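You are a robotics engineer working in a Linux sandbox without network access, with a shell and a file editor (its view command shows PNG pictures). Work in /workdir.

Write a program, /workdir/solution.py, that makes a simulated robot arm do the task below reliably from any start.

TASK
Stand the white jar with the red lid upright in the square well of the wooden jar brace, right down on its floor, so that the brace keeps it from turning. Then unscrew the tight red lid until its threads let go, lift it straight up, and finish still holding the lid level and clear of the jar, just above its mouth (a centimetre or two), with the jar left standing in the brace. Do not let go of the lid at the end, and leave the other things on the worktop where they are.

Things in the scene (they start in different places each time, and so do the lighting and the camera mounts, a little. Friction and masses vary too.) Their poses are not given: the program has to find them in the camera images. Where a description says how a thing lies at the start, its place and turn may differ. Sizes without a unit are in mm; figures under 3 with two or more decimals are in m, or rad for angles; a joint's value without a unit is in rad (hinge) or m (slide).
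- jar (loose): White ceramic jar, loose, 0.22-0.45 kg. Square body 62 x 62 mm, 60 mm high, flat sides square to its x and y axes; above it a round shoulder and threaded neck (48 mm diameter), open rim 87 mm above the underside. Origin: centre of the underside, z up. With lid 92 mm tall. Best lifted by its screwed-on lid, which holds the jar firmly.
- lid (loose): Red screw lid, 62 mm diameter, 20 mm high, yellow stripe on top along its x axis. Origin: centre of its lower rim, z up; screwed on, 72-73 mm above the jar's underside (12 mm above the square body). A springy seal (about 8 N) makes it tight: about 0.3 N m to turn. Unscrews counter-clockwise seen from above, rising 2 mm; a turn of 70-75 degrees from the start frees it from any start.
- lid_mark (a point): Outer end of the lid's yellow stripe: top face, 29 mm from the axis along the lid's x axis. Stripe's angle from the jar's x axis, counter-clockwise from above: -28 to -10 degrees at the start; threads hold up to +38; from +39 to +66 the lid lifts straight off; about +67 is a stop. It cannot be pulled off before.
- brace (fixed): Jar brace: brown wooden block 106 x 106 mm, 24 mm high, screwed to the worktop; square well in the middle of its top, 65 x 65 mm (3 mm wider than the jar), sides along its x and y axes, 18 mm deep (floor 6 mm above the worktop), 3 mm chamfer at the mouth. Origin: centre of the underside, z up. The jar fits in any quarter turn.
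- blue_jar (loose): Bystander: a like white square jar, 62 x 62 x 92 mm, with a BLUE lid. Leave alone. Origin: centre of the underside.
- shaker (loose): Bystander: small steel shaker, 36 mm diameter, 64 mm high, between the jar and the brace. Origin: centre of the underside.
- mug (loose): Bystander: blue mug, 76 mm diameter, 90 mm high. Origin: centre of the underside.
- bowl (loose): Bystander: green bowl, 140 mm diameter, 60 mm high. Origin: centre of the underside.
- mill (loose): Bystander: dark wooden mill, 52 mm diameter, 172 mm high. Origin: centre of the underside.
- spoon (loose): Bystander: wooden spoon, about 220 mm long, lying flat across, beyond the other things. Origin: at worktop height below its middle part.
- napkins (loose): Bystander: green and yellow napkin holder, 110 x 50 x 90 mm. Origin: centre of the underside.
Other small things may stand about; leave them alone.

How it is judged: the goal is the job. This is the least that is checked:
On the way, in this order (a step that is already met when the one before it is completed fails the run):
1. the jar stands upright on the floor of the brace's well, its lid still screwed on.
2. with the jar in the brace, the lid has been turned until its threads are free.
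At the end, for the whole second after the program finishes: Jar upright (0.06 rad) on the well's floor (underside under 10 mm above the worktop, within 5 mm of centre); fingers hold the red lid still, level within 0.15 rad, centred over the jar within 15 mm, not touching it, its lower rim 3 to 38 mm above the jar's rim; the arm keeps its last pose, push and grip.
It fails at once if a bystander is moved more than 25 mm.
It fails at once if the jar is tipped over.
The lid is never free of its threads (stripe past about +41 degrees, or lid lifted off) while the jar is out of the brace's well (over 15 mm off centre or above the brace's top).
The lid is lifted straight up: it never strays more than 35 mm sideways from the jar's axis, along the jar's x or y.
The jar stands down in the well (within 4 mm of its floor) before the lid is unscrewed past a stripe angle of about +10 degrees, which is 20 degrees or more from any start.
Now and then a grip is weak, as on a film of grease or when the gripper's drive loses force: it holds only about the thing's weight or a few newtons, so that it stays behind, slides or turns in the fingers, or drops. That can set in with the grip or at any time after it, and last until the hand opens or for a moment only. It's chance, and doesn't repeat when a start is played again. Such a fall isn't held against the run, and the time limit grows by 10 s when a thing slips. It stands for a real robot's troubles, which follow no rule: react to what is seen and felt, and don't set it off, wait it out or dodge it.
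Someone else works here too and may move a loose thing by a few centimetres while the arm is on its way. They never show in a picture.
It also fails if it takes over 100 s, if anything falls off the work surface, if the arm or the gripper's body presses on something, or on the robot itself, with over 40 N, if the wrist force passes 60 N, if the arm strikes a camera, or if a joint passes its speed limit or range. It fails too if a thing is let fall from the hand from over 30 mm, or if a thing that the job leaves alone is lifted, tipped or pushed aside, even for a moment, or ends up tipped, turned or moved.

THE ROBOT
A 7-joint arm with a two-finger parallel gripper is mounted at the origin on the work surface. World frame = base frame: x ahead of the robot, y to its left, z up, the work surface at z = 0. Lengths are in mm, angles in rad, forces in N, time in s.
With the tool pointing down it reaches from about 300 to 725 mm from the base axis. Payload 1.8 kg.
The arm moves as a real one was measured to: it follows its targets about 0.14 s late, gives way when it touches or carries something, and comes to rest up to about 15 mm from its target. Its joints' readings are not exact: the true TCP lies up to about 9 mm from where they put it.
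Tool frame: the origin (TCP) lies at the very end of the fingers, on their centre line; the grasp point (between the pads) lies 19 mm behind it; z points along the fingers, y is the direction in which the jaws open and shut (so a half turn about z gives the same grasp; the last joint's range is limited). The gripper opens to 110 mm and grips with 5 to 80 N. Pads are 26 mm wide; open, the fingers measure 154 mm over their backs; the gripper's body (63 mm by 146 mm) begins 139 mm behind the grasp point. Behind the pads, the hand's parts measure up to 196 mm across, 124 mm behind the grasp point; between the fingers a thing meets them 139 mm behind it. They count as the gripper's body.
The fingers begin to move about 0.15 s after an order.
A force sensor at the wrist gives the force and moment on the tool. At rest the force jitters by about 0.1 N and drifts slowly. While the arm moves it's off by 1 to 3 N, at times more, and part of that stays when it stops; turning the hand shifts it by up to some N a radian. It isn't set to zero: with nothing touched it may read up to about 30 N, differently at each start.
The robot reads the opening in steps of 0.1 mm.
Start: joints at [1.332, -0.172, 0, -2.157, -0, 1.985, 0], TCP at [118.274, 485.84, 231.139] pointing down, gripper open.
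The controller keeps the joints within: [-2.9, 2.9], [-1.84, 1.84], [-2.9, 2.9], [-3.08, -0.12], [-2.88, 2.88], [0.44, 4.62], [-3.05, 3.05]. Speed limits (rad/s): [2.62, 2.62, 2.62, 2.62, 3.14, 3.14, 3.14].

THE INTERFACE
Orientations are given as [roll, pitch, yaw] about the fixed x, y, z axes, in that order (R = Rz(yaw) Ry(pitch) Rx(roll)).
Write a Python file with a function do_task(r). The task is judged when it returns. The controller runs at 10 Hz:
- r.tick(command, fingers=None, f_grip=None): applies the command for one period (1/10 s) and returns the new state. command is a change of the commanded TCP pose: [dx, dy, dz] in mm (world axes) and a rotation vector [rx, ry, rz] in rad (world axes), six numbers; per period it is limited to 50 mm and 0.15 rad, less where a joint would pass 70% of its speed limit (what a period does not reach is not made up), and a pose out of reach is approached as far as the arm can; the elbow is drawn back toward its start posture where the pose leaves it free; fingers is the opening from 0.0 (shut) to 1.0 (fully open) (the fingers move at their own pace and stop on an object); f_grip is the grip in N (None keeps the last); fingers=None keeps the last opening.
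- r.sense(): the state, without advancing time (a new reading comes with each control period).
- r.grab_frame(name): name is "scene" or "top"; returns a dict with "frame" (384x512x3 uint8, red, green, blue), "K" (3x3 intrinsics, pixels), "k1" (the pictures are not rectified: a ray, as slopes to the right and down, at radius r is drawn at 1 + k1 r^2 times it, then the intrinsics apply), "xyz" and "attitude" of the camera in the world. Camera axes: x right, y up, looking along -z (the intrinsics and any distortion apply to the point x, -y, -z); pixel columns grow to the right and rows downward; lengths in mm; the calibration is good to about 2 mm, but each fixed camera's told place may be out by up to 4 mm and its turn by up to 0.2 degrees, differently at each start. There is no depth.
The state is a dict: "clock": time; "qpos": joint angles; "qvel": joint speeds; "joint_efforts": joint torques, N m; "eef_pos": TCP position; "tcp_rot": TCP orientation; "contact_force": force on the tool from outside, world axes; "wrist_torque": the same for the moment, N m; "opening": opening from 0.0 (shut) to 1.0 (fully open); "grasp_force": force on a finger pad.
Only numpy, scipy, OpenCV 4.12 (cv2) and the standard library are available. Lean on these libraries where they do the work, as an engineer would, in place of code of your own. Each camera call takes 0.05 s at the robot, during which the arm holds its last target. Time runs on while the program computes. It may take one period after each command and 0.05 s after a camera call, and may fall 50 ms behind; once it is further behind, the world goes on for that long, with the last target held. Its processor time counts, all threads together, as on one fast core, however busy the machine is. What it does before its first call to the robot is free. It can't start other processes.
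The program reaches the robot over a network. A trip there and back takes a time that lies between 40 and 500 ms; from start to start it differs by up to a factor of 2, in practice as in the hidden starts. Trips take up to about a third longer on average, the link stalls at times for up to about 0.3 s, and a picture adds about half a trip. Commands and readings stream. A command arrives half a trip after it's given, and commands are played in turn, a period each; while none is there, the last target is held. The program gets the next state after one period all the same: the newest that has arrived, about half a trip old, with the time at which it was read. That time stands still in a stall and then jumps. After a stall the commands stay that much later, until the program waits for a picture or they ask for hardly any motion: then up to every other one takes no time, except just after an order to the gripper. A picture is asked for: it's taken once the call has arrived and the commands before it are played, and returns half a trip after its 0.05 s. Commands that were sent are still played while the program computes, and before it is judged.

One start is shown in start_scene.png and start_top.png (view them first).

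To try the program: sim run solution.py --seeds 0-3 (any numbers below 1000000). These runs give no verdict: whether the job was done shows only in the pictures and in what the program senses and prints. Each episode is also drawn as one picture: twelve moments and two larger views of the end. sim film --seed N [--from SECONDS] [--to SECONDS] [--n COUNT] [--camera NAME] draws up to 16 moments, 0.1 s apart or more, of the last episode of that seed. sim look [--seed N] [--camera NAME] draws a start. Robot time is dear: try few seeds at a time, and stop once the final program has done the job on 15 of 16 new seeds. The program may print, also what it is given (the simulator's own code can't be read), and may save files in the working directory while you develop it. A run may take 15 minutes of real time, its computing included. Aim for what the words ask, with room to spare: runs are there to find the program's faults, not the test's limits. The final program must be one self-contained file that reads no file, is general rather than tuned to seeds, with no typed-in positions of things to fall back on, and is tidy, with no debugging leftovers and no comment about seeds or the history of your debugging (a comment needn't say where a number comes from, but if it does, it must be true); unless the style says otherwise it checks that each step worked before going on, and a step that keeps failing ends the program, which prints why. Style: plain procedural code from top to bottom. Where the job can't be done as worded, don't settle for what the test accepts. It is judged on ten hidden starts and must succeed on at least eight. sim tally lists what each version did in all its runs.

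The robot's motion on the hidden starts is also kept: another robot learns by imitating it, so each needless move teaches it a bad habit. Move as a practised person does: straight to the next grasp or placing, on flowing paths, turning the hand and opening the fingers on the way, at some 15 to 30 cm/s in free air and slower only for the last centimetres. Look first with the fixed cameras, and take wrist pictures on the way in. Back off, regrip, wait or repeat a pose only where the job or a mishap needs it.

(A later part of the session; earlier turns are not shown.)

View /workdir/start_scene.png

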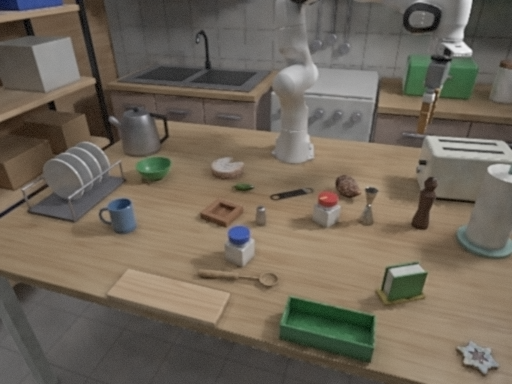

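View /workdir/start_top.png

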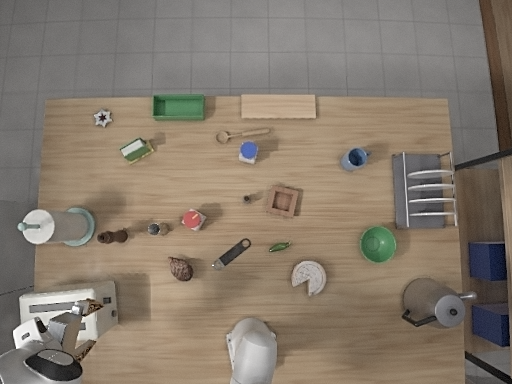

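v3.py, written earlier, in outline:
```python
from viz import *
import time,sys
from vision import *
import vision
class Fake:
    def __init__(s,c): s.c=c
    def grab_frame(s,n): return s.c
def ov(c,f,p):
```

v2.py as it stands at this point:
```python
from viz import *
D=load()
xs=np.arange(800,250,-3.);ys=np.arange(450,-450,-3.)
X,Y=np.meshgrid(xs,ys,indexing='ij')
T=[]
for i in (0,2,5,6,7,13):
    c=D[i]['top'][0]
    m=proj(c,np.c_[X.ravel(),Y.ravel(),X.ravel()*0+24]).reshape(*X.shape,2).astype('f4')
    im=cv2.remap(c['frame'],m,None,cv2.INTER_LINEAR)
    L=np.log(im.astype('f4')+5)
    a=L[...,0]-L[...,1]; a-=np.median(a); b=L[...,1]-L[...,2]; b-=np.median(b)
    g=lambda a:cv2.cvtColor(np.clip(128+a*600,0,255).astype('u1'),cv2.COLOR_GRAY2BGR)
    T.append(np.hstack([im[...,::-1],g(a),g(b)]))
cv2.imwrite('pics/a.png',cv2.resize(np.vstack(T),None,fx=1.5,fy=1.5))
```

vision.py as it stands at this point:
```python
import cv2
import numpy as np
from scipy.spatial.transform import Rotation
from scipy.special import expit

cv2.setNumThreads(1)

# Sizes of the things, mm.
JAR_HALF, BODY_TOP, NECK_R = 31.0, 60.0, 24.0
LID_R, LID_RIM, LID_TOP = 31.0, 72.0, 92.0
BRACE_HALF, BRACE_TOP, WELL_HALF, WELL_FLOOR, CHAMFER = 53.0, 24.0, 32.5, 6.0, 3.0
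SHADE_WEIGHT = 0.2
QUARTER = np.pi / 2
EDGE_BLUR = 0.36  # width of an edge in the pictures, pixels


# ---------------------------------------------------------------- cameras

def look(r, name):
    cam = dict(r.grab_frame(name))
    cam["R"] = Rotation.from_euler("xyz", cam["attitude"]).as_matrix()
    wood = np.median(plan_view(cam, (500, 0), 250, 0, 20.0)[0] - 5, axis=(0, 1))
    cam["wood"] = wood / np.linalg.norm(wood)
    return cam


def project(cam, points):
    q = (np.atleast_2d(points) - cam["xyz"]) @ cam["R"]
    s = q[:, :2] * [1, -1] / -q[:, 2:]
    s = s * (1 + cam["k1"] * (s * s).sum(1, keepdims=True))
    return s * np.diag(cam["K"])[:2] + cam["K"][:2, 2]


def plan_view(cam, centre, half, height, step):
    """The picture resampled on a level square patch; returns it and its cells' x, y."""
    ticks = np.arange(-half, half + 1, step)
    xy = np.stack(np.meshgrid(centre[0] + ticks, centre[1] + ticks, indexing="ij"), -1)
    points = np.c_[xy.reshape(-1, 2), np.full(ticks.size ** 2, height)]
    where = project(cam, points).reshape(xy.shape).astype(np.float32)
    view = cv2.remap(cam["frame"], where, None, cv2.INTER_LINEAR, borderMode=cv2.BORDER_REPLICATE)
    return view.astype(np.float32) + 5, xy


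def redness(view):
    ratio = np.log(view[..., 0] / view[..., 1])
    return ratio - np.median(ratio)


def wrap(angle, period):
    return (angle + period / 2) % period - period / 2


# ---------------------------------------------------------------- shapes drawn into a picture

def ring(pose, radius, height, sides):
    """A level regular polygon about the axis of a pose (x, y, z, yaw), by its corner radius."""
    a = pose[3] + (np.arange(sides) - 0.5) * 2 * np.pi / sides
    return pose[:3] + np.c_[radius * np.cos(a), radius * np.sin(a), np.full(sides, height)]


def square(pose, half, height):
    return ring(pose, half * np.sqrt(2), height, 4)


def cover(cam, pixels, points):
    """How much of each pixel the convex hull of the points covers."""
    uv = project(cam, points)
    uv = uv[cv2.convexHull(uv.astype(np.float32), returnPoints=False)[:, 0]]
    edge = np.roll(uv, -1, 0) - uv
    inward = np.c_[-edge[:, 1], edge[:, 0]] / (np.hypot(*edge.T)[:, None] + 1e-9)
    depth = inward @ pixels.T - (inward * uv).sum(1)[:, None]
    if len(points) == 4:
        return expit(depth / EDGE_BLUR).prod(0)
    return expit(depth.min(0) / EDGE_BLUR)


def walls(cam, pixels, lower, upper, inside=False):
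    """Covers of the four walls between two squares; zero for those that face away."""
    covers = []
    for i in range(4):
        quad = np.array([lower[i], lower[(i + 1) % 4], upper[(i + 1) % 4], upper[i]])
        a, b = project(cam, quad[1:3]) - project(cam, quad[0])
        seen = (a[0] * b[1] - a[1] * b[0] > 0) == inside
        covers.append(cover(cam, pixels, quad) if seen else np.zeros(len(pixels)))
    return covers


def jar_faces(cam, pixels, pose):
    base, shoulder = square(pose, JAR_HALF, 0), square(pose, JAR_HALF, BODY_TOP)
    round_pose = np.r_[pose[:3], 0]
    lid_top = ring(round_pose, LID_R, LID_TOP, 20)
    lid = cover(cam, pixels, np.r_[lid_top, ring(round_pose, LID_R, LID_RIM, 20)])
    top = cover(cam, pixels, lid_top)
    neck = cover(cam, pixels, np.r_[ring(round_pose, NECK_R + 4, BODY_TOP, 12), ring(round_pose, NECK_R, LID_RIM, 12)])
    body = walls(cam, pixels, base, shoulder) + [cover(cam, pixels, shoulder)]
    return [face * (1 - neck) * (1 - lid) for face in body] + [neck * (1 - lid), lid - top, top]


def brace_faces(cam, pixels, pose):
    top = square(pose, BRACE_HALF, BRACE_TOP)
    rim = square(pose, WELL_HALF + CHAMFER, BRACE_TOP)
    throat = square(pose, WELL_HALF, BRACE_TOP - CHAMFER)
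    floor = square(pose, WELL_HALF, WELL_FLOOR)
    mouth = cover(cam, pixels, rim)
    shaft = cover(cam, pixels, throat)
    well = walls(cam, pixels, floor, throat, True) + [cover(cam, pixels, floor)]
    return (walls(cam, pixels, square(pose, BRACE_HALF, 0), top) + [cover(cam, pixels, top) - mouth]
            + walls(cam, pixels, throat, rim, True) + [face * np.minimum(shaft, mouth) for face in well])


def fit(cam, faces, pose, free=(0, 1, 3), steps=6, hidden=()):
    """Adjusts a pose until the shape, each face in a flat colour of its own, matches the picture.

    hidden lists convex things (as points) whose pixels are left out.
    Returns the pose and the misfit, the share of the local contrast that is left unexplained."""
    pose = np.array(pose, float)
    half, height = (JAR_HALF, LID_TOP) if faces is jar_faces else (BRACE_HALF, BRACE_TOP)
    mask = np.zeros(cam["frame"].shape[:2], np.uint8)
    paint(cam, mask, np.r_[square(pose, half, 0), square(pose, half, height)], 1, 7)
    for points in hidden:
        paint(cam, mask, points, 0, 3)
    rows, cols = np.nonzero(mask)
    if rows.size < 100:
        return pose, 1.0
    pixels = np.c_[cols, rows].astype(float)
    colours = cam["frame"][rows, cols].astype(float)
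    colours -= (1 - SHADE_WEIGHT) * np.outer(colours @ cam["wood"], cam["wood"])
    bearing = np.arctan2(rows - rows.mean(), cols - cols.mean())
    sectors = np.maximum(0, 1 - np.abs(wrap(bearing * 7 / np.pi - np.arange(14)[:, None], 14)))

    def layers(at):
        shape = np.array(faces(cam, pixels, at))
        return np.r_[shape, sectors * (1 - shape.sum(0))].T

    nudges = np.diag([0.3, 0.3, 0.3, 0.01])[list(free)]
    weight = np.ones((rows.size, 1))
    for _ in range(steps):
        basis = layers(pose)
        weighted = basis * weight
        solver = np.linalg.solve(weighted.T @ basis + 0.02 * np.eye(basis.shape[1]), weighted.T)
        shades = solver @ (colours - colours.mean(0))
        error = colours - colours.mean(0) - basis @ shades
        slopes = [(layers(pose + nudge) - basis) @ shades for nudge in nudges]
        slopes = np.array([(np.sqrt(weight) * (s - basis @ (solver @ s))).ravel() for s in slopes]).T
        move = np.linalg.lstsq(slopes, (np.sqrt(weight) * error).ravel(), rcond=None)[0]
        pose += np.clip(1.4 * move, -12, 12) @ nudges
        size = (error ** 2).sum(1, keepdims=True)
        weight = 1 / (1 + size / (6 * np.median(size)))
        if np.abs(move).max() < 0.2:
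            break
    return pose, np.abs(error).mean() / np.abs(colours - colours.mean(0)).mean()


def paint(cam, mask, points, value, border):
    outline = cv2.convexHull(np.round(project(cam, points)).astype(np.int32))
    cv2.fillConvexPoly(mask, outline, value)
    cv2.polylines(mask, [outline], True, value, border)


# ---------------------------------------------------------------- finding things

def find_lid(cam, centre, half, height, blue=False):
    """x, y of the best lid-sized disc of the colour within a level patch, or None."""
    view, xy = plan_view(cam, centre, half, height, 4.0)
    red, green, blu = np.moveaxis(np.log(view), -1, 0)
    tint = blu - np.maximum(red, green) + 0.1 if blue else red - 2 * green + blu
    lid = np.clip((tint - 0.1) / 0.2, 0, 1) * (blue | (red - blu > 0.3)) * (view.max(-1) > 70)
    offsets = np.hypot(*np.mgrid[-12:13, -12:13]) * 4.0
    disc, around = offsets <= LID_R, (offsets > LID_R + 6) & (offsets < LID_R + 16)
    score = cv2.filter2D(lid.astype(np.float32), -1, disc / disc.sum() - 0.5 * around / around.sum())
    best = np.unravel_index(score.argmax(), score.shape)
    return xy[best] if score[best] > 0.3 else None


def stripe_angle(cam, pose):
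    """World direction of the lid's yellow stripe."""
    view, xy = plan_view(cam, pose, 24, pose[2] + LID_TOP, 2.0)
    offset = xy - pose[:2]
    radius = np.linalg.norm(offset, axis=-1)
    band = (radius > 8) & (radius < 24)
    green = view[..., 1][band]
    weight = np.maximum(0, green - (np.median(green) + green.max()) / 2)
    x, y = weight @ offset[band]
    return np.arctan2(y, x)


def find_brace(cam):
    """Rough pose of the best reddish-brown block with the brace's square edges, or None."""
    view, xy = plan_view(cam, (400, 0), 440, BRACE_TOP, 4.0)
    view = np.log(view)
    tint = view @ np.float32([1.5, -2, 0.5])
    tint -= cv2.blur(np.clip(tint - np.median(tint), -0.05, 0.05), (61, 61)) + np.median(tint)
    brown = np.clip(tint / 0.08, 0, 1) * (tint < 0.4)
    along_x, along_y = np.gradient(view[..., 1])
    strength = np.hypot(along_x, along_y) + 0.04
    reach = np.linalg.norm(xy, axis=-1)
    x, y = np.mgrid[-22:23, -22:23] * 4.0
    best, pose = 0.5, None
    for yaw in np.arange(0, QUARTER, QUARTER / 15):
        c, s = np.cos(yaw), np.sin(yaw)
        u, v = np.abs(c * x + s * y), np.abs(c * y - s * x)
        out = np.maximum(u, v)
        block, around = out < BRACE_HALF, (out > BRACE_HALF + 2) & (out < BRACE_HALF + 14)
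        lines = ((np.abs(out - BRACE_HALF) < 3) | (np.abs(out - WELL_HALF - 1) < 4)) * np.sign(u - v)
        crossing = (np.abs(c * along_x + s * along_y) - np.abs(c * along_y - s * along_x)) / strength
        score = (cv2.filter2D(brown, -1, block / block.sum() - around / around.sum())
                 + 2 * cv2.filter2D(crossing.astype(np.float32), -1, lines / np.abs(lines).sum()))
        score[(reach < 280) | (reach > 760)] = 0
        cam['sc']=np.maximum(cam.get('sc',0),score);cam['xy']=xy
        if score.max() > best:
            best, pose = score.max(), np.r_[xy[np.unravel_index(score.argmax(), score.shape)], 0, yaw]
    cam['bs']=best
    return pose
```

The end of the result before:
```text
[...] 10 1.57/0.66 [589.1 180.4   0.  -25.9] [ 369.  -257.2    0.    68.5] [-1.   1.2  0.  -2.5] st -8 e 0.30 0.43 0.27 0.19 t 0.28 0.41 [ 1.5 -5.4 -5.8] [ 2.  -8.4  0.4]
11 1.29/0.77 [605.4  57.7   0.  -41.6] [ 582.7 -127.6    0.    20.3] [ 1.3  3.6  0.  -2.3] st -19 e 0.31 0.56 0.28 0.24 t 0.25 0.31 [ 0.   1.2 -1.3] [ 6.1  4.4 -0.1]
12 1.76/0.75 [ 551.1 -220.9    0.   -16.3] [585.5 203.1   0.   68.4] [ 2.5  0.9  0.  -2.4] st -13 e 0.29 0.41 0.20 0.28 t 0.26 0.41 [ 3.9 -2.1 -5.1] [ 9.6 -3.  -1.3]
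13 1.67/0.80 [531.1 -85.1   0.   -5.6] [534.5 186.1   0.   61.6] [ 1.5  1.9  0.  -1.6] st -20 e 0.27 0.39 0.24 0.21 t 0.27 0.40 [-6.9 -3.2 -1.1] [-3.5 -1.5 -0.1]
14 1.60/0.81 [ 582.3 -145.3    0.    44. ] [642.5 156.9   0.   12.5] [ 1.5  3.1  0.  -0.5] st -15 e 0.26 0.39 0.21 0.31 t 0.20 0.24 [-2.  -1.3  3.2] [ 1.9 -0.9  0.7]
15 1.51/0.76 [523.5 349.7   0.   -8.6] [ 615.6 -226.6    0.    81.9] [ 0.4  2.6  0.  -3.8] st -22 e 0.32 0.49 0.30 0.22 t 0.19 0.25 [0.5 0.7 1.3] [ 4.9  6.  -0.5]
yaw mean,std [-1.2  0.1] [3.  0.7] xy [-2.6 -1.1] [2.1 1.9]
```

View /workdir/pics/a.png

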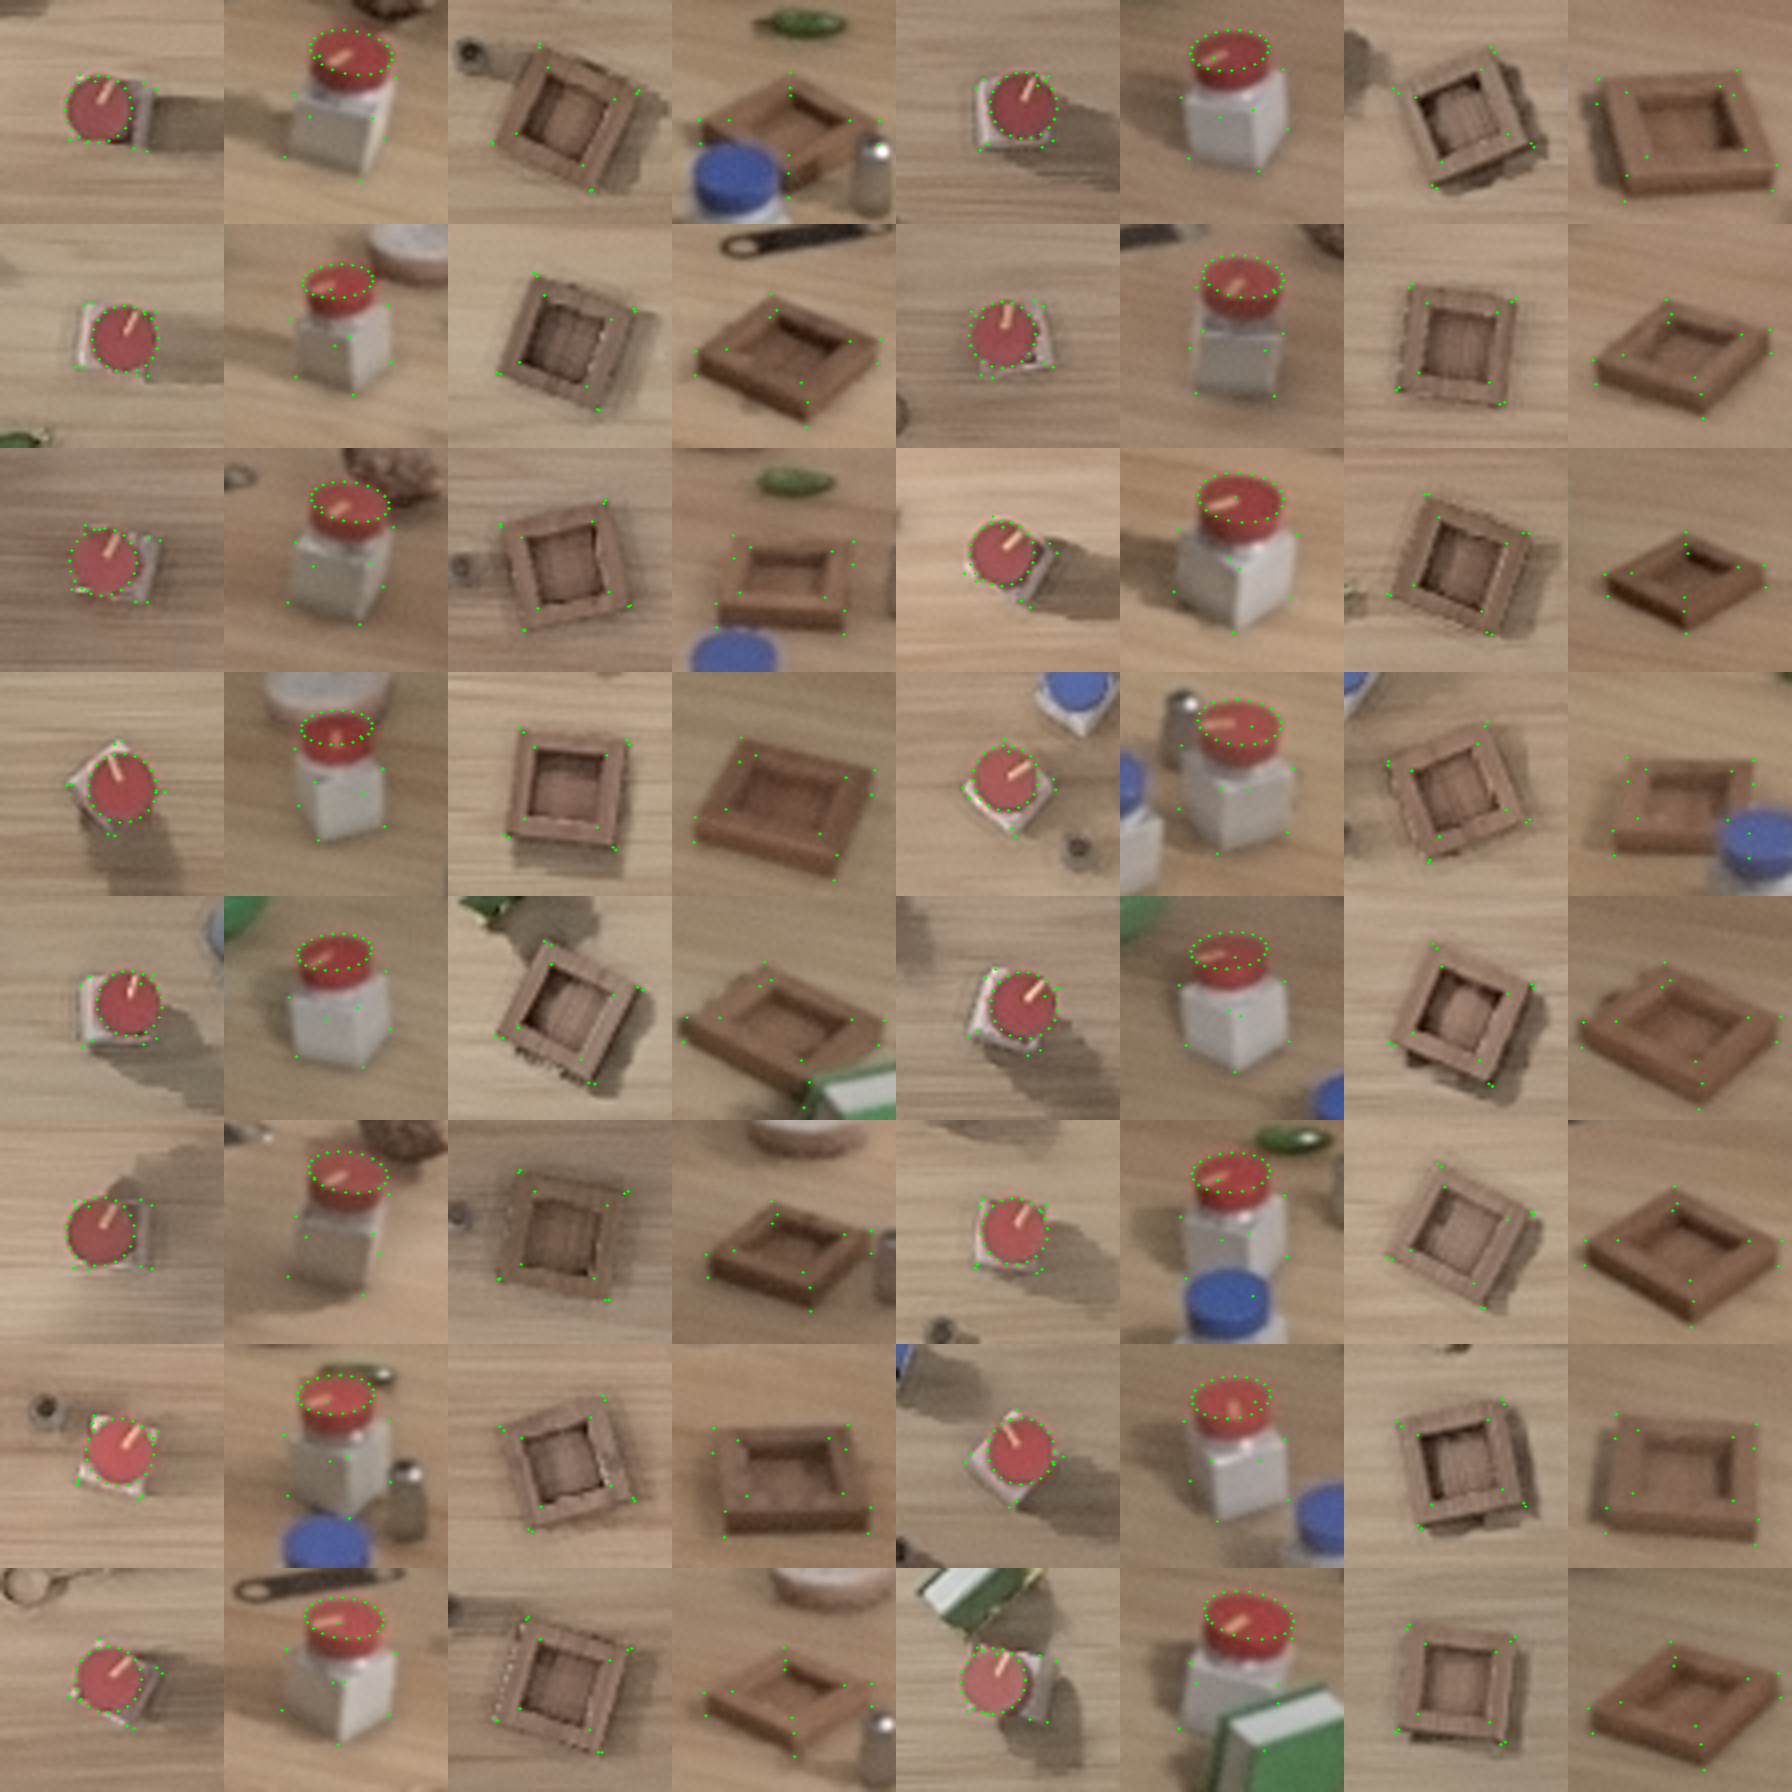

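```bash
cd /workdir; sed -i 's/^    return pose, np.abs(error)/    cam["dbg"]=(rows,cols,colours-colours.mean(0),basis@shades,error)\n&/' vision.py; cat > v4.py <<'E'
from v3 import *
vision.SHADE_WEIGHT=.25; vision.EDGE_BLUR=.33
T=[]
for i,d in enumerate(load()[:12]):
    t,s=look(Fake(d['top'][0]),0),look(Fake(d['scene'][0]),0)
    l=find_lid(t,(400,0),480,92);st=stripe_angle(t,np.r_[l,0,0])
    jt,e1=fit(t,jar_faces,np.r_[l,0,st+.33],steps=20);js,e1=fit(s,jar_faces,jt,steps=20)
    print(i,[np.round([fit(c,jar_faces,p+[0,0,0,a],steps=20)[0][3]*57.3 for a in (-.15,0,.15)],1) for c,p in ((t,jt),(s,js))])
    row=[]
    for c in (t,s):
        r,cc,a,b,e=c['dbg']
        for x in (a,b,e*2):
            im=np.zeros((50,36,3),'u1'); im[r-r.min(),np.minimum(35,cc-cc.min())]=np.clip(128+3*x,0,255)[:,::-1]
            row.append(cv2.resize(im,None,fx=4,fy=4,interpolation=cv2.INTER_NEAREST))
    T.append(np.hstack(row))
cv2.imwrite('pics/a.png',np.hstack([np.vstack(T[:6]),np.vstack(T[6:])]))
E
OMP_NUM_THREADS=1 python3 v4.py
```

View /workdir/pics/a.png

```text
0 [array([-7.1, -6.7, -6.8]), array([-9. , -8.9, -8.5])]
1 [array([-7.1, -6.9, -6.6]), array([-9.5, -9.1, -8. ])]
2 [array([-10. , -10.1, -10. ]), array([-12.5, -11.7, -10.9])]
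3 [array([41.4, 41.5, 41.7]), array([38.8, 39.3, 39.6])]
4 [array([1.1, 1.4, 1.7]), array([2.1, 3.7, 4.4])]
5 [array([2.8, 3.1, 3.5]), array([-3.6, -3.3, -3.1])]
6 [array([-18.6, -11.5, -18.4]), array([-14.7, -14.5, -14.4])]
7 [array([-29.1, -28.9, -27.3]), array([-29.6, -29.3, -29.1])]
8 [array([3.4, 3.6, 3.8]), array([1.7, 2.8, 3.5])]
9 [array([11.8, 12.4, 12.9]), array([16.6, 16.9, 17.1])]
10 [array([-33.1, -33. , -32.2]), array([-31.4, -31.3, -30.9])]
Traceback (most recent call last):
  File "/workdir/v4.py", line 13, in <module>
    im=np.zeros((50,36,3),'u1'); im[r-r.min(),np.minimum(35,cc-cc.min())]=np.clip(128+3*x,0,255)[:,::-1]
                                 ~~^^^^^^^^^^^^^^^^^^^^^^^^^^^^^^^^^^^^^^
IndexError: index 50 is out of bounds for axis 0 with size 50
```

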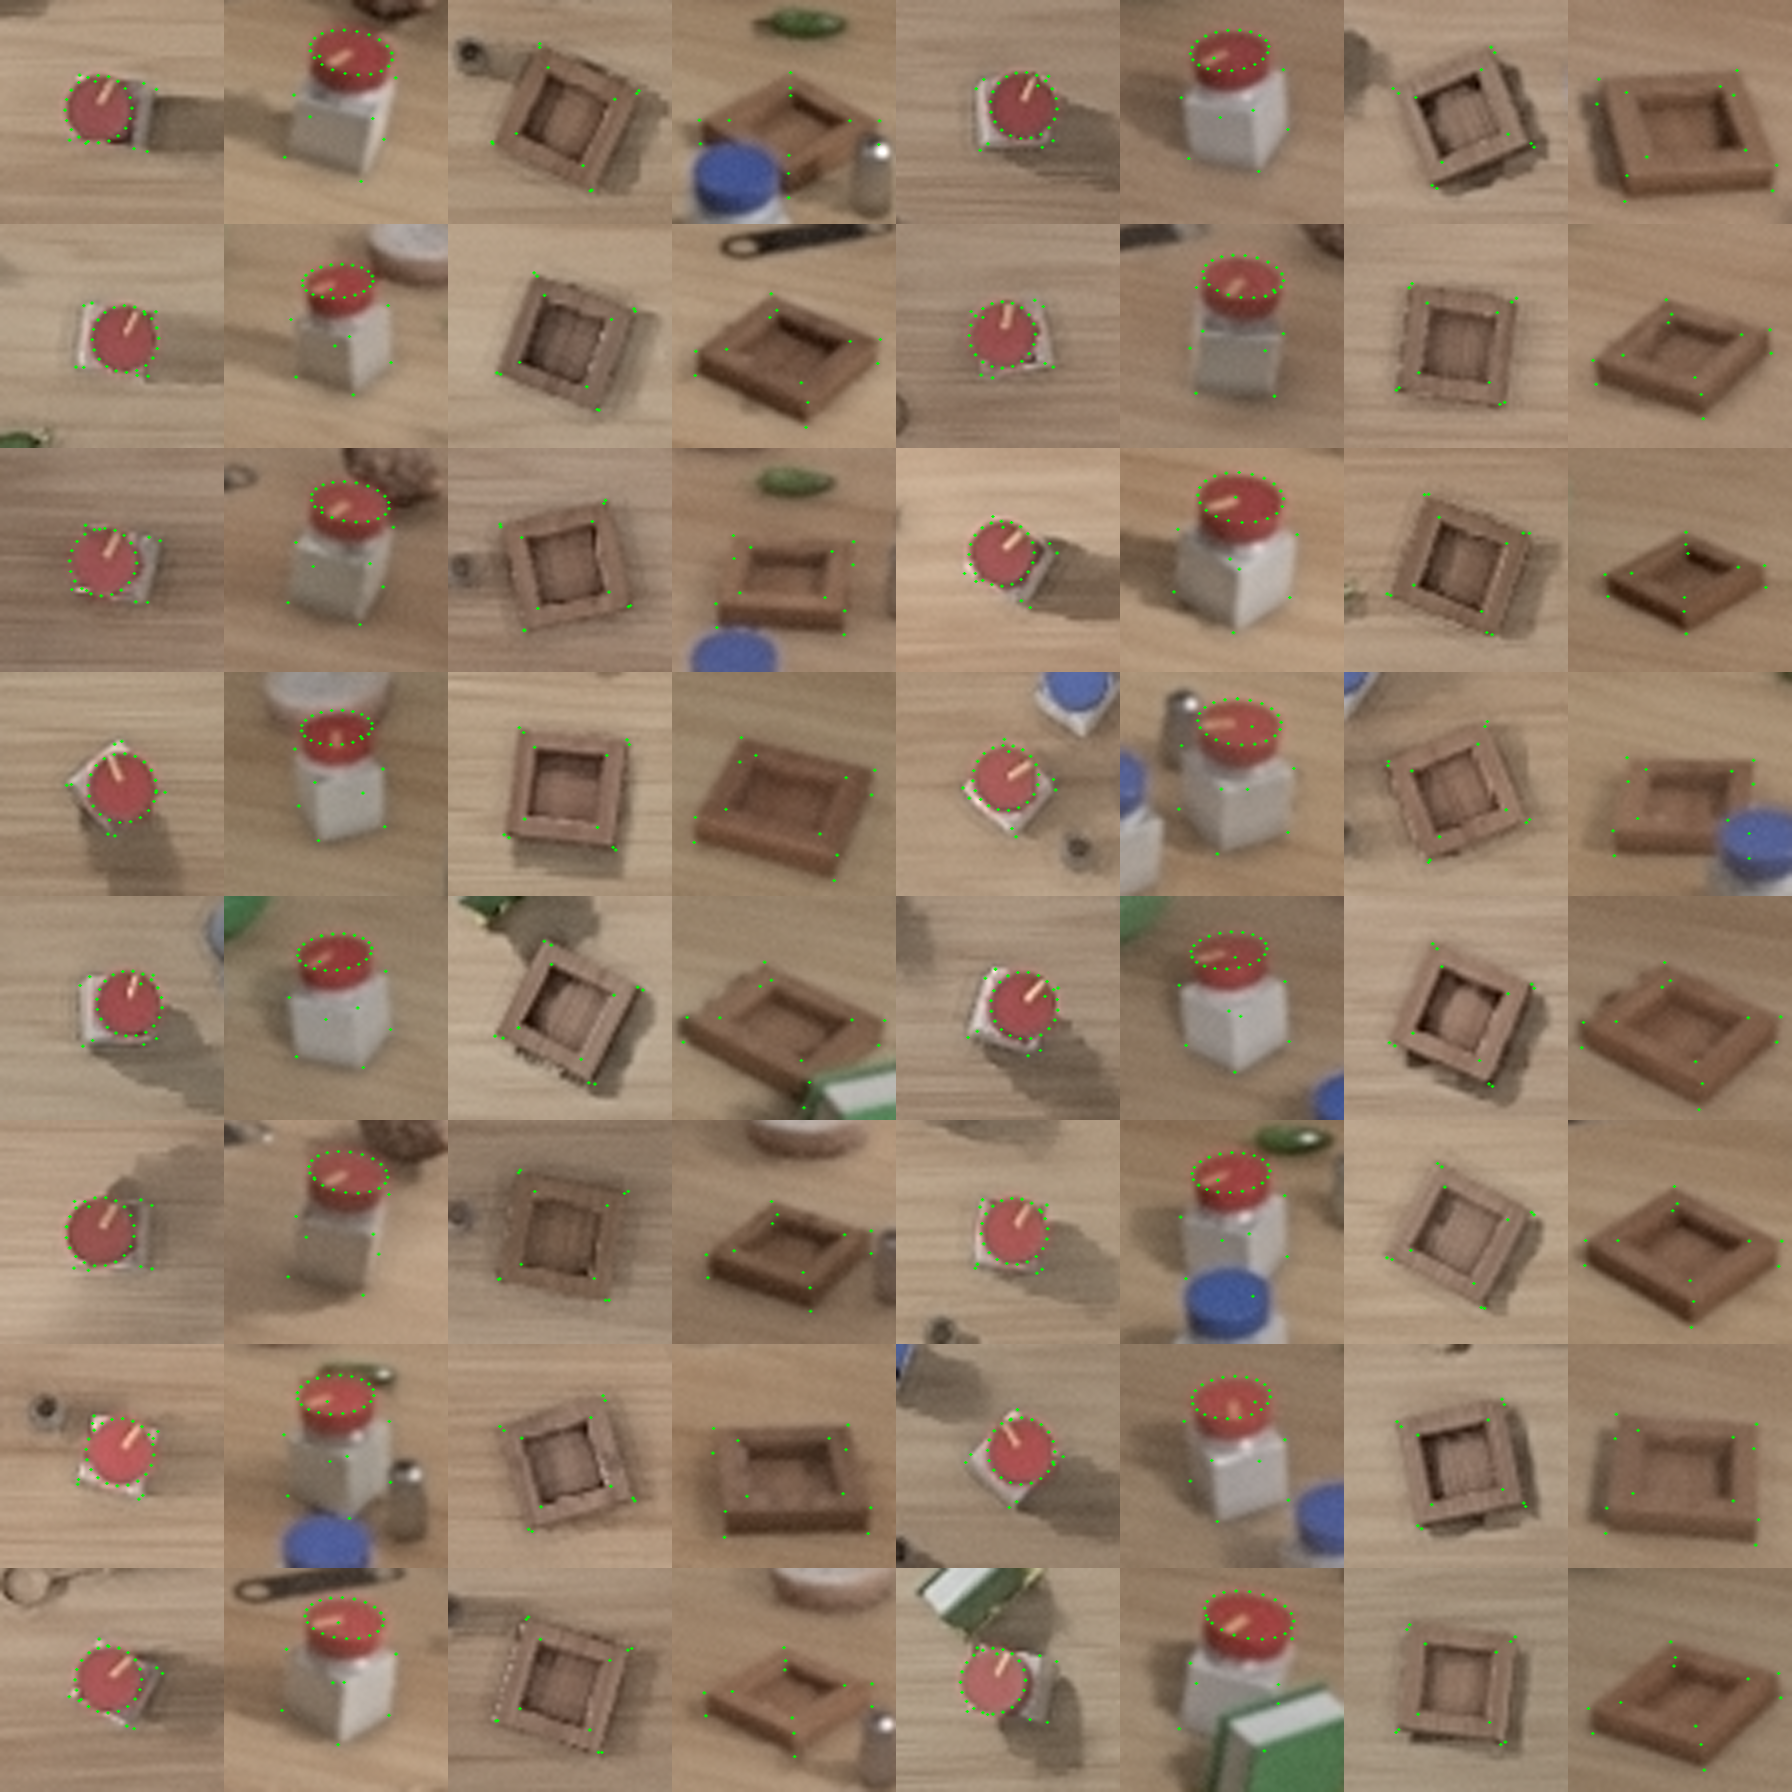

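```bash
cd /workdir; sed -i 's/(50,36,3)/(56,36,3)/; /^    print(i/d' v4.py; OMP_NUM_THREADS=1 python3 v4.py
```

View /workdir/pics/a.png

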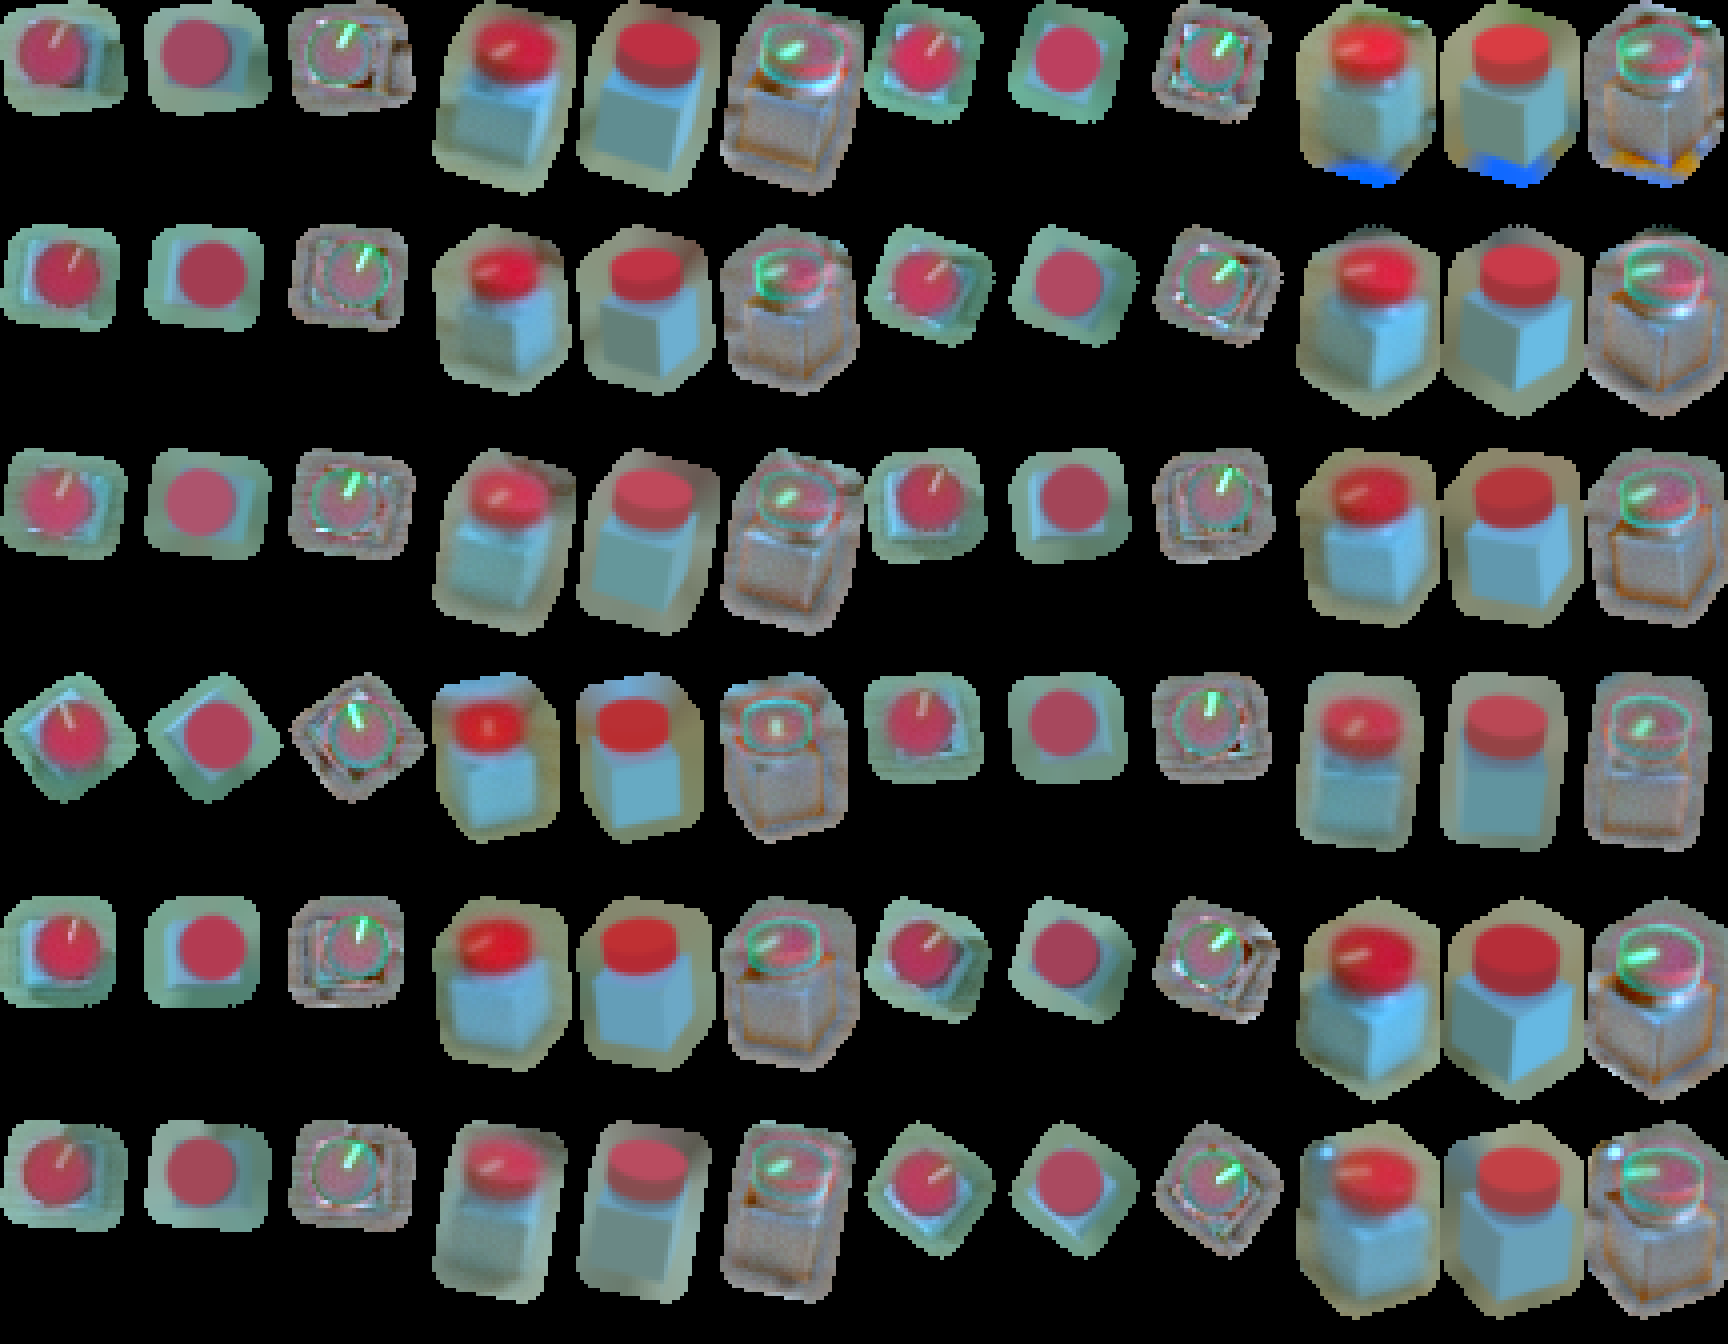

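```bash
cd /workdir; python3 - <<'E'
s=open('vision.py').read()
a=s.index("def fit(");b=s.index("def paint")
s=s[:a]+'''def fit(cam, faces, pose, free=(0, 1, 3), steps=8, hidden=()):
    """Adjusts a pose until the shape, each face in a flat colour of its own, matches the picture.

    hidden lists convex things (as points) whose pixels are left out.
    Returns the pose and the misfit, the share of the local contrast that is left unexplained."""
    pose = np.array(pose, float)
    half, height = (JAR_HALF, LID_TOP) if faces is jar_faces else (BRACE_HALF, BRACE_TOP)
    mask = np.zeros(cam["frame"].shape[:2], np.uint8)
    paint(cam, mask, np.r_[square(pose, half, 0), square(pose, half, height)], 1, 7)
    left, top, width, tall = cv2.boundingRect(mask)
    for points in hidden:
        paint(cam, mask, points, 0, 3)
    if mask.sum() < 100:
        return pose, 1.0
    rows, cols = np.mgrid[top:top + tall, left:left + width].reshape(2, -1)
    used = mask[rows, cols] > 0
    pixels = np.c_[cols, rows].astype(np.float32)
    seen = cam["channels"][rows, cols][used].T
    seen = seen - seen.mean(1, keepdims=True)
    bearing = np.arctan2(rows - rows.mean(), cols - cols.mean())
    sectors = np.maximum(0, 1 - np.abs(wrap(bearing * 7 / np.pi - np.arange(14)[:, None], 14)))

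    def layers(at):
        """Pixel covers of the faces and of the backdrop's sectors, blurred as each channel is."""
        shape = np.array(faces(cam, pixels, at))
        sharp = np.ascontiguousarray(np.r_[shape, sectors * (1 - shape.sum(0))].T, np.float32)
        soft = cv2.GaussianBlur(sharp.reshape(tall, width, -1), (7, 7), COLOUR_BLUR).reshape(sharp.shape)
        return np.array([sharp[used], soft[used], soft[used]])

    nudges = np.diag([0.3, 0.3, 0.3, 0.01])[list(free)]
    weight = np.ones((3, used.sum(), 1))
    for _ in range(steps):
        covers = layers(pose)
        basis, target = covers * weight, seen[..., None] * weight
        across = basis.transpose(0, 2, 1)
        solver = np.linalg.inv(across @ basis + 0.02 * np.eye(basis.shape[2])) @ across
        shades = solver @ target
        slopes = np.concatenate([(layers(pose + nudge) - covers) @ shades for nudge in nudges], 2) * weight
        slopes -= basis @ (solver @ slopes)
        error = seen[..., None] - covers @ shades
        move = np.linalg.lstsq(slopes.reshape(-1, len(free)), (error * weight).ravel(), rcond=None)[0]
        pose += np.clip(1.4 * move, -12, 12) @ nudges
        size = (error ** 2).sum(0)
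        weight = np.broadcast_to((1 + size / (ROB * np.median(size))) ** -0.5, weight.shape)
        if np.abs(move).max() < 0.2:
            break
    cam["dbg"]=(rows[used],cols[used],seen.T,(covers@shades)[...,0].T,error[...,0].T)
    return pose, np.abs(error).mean() / np.abs(seen).mean()


'''+s[b:]
a=s.index("    wood = np.median");b=s.index("    return cam")
s=s[:a]+'''    to_luma = np.float32([0.299, 0.587, 0.114])
    wood = np.median(plan_view(cam, (500, 0), 250, 0, 20.0)[0] - 5, axis=(0, 1))
    frame = cam["frame"].astype(np.float32)
    luma = frame @ to_luma
    soft = cv2.GaussianBlur(luma, (7, 7), COLOUR_BLUR)
    tints = [frame[..., i] - luma - (wood[i] / (wood @ to_luma) - 1) * soft for i in (0, 2)]
    cam["channels"] = np.dstack([SHADE_WEIGHT * luma] + tints)
'''+s[b:]
s=s.replace("QUARTER = np","COLOUR_BLUR=1.2\nROB=6\nSHO=28\nSHT=24\nQUARTER = np").replace("NECK_R + 4","SHO").replace("ring(round_pose, NECK_R, LID_RIM","ring(round_pose, SHT, LID_RIM")
open('vision.py','w').write(s)
E
cat > v5.py <<'E'
from v3 import *
from multiprocessing import Pool
D=load()
def one(a):
    i,P=a
    for k,v in P.items(): setattr(vision,k,v)
    d=D[i];t,s=look(Fake(d['top'][0]),0),look(Fake(d['scene'][0]),0)
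    if i not in C: C[i]=(find_lid(t,(400,0),480,92),find_brace(t),find_lid(t,(500,0),480,92,True))
    l,b0,bl=C[i]
    st=stripe_angle(t,np.r_[l,0,0])
    jt,e1=fit(t,jar_faces,np.r_[l,0,st+.33],steps=14)
    bt,e2=fit(t,brace_faces,b0,steps=10)
    hid=[np.r_[ring(np.r_[bl,0,0],42,0,12),ring(np.r_[bl,0,0],42,60,12),ring(np.r_[bl,0,0],33,92,12)]]
    js,e3=fit(s,jar_faces,jt,hidden=hid,steps=14); bs,e4=fit(s,brace_faces,bt+np.r_[js[:2]-jt[:2],0,0],hidden=hid,steps=10)
    return np.r_[(js-jt)[3]*57.3,(bs-bt)[3]*57.3,(js-jt-bs+bt)[:2],e1*100,e2*100,e3*100,e4*100]
C={}
base=dict(SHADE_WEIGHT=.5,EDGE_BLUR=.33,COLOUR_BLUR=1.2,ROB=6,JAR_HALF=31,LID_R=31,SHO=28,SHT=24,LID_TOP=92,LID_RIM=72,BODY_TOP=60)
with Pool(4) as p:
  for ch in eval(sys.argv[1]):
    E=np.array(p.map(one,[(i,{**base,**ch}) for i in range(16)],4)); print(ch,E.mean(0),E.std(0)[:4])
E
OMP_NUM_THREADS=1 python3 v5.py "[{}]+[{k:v} for k,vs in dict(SHADE_WEIGHT=(.15,.3,1),EDGE_BLUR=(.25,.42),COLOUR_BLUR=(.9,1.5),ROB=(3,20),JAR_HALF=(30,30.5),LID_R=(30,32),SHO=(24,31),SHT=(20,28),LID_TOP=(90,94),LID_RIM=(70,74),BODY_TOP=(58,62)).items() for v in vs]"
```

```text
{} [-1.2  0.2 -2.1 -1.2 23.1 41.  22.  22.6] [3.1 0.6 2.1 1.9]
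{'SHADE_WEIGHT': 0.15} [-0.8 -0.  -2.4 -1.3 18.  36.6 17.6 21. ] [2.3 0.7 1.7 1.9]
{'SHADE_WEIGHT': 0.3} [-0.9  0.1 -2.2 -1.2 20.5 39.2 19.8 21.9] [2.6 0.6 1.9 1.9]
{'SHADE_WEIGHT': 1} [-1.3  0.2 -1.7 -1.2 27.1 43.  25.6 23.5] [4.2 0.6 2.2 1.9]
{'EDGE_BLUR': 0.25} [-1.4  0.2 -2.  -0.6 23.3 41.9 22.4 23.3] [3.5 0.5 1.8 1.8]
{'EDGE_BLUR': 0.42} [-1.2  0.1 -2.2 -1.3 23.1 40.5 21.6 22.2] [2.9 0.8 2.3 1.9]
{'COLOUR_BLUR': 0.9} [-1.2  0.1 -2.3 -1.3 24.8 42.4 23.4 23.2] [3.  0.7 2.1 1.9]
{'COLOUR_BLUR': 1.5} [-1.2  0.2 -2.  -1.1 22.  40.  20.9 22.2] [3.  0.6 2.1 2. ]
{'ROB': 3} [-1.2  0.2 -1.8 -0.7 23.1 41.2 22.  22.6] [3.2 0.6 2.  1.7]
{'ROB': 20} [-1.4  0.1 -2.5 -1.5 23.2 41.1 22.1 22.7] [3.8 0.8 2.2 2.1]
{'JAR_HALF': 30} [-1.9  0.2 -2.1 -1.1 22.6 41.  21.1 22.6] [2.6 0.6 2.1 2. ]
{'JAR_HALF': 30.5} [-1.5  0.2 -2.1 -1.2 22.8 41.  21.5 22.6] [2.6 0.6 2.1 2. ]
{'LID_R': 30} [-1.3  0.1 -2.5 -1.3 23.1 41.  21.8 22.5] [2.9 0.7 2.1 2.2]
{'LID_R': 32} [-1.4  0.2 -1.8 -1.3 23.7 41.  22.6 22.7] [4.1 0.7 2.2 2. ]
{'SHO': 24} [-1.1  0.2 -2.2 -1.2 23.1 41.  22.  22.6] [3.1 0.7 2.1 1.9]
{'SHO': 31} [-1.1  0.2 -2.  -1.1 23.1 41.  22.  22.6] [3.1 0.6 2.2 1.9]
{'SHT': 20} [-1.2  0.2 -2.1 -1.2 23.1 41.  22.  22.6] [3.1 0.6 2.1 1.9]
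{'SHT': 28} [-1.2  0.2 -2.1 -1.2 23.1 41.  22.  22.6] [3.1 0.7 2.1 1.9]
{'LID_TOP': 90} [-1.6  0.1 -3.9 -1.6 23.1 41.  21.2 22.4] [3.1 0.7 2.  2. ]
{'LID_TOP': 94} [-0.9  0.2 -0.8 -0.9 23.2 41.  23.  22.7] [3.4 0.7 2.3 1.9]
{'LID_RIM': 70} [-1.4  0.2 -3.1 -1.5 23.1 41.  22.3 22.5] [3.1 0.7 2.3 1.8]
{'LID_RIM': 74} [-1.1  0.1 -1.1 -0.9 23.1 41.  22.  22.7] [3.  0.7 2.  2. ]
{'BODY_TOP': 58} [-1.1  0.2 -2.2 -1.2 23.  41.  21.7 22.6] [2.9 0.6 2.1 1.9]
{'BODY_TOP': 62} [-1.1  0.1 -2.2 -1.2 23.2 41.  22.2 22.6] [3.3 0.7 2.2 1.9]
```

```bash
cd /workdir; sed -i 's/^SHADE_WEIGHT = .*/SHADE_WEIGHT = 0.2/; s/^COLOUR_BLUR=.*/COLOUR_BLUR=1.6/;s/^EDGE_BLUR = 0.36/EDGE_BLUR = 0.3/' vision.py; cat > v6.py <<'E'
from v3 import *
T=[]
for d in load():
    t=look(Fake(d['top'][0]),0)
    v,xy=plan_view(t,(450,100),600,0,2.6)
    T.append((v-5)[::-1,::-1,::-1][100:400].astype('u1'))
cv2.imwrite('pics/a.png',np.vstack([np.hstack(T[i:i+4]) for i in range(0,16,4)]))
E
python3 v6.py
```

View /workdir/pics/a.png

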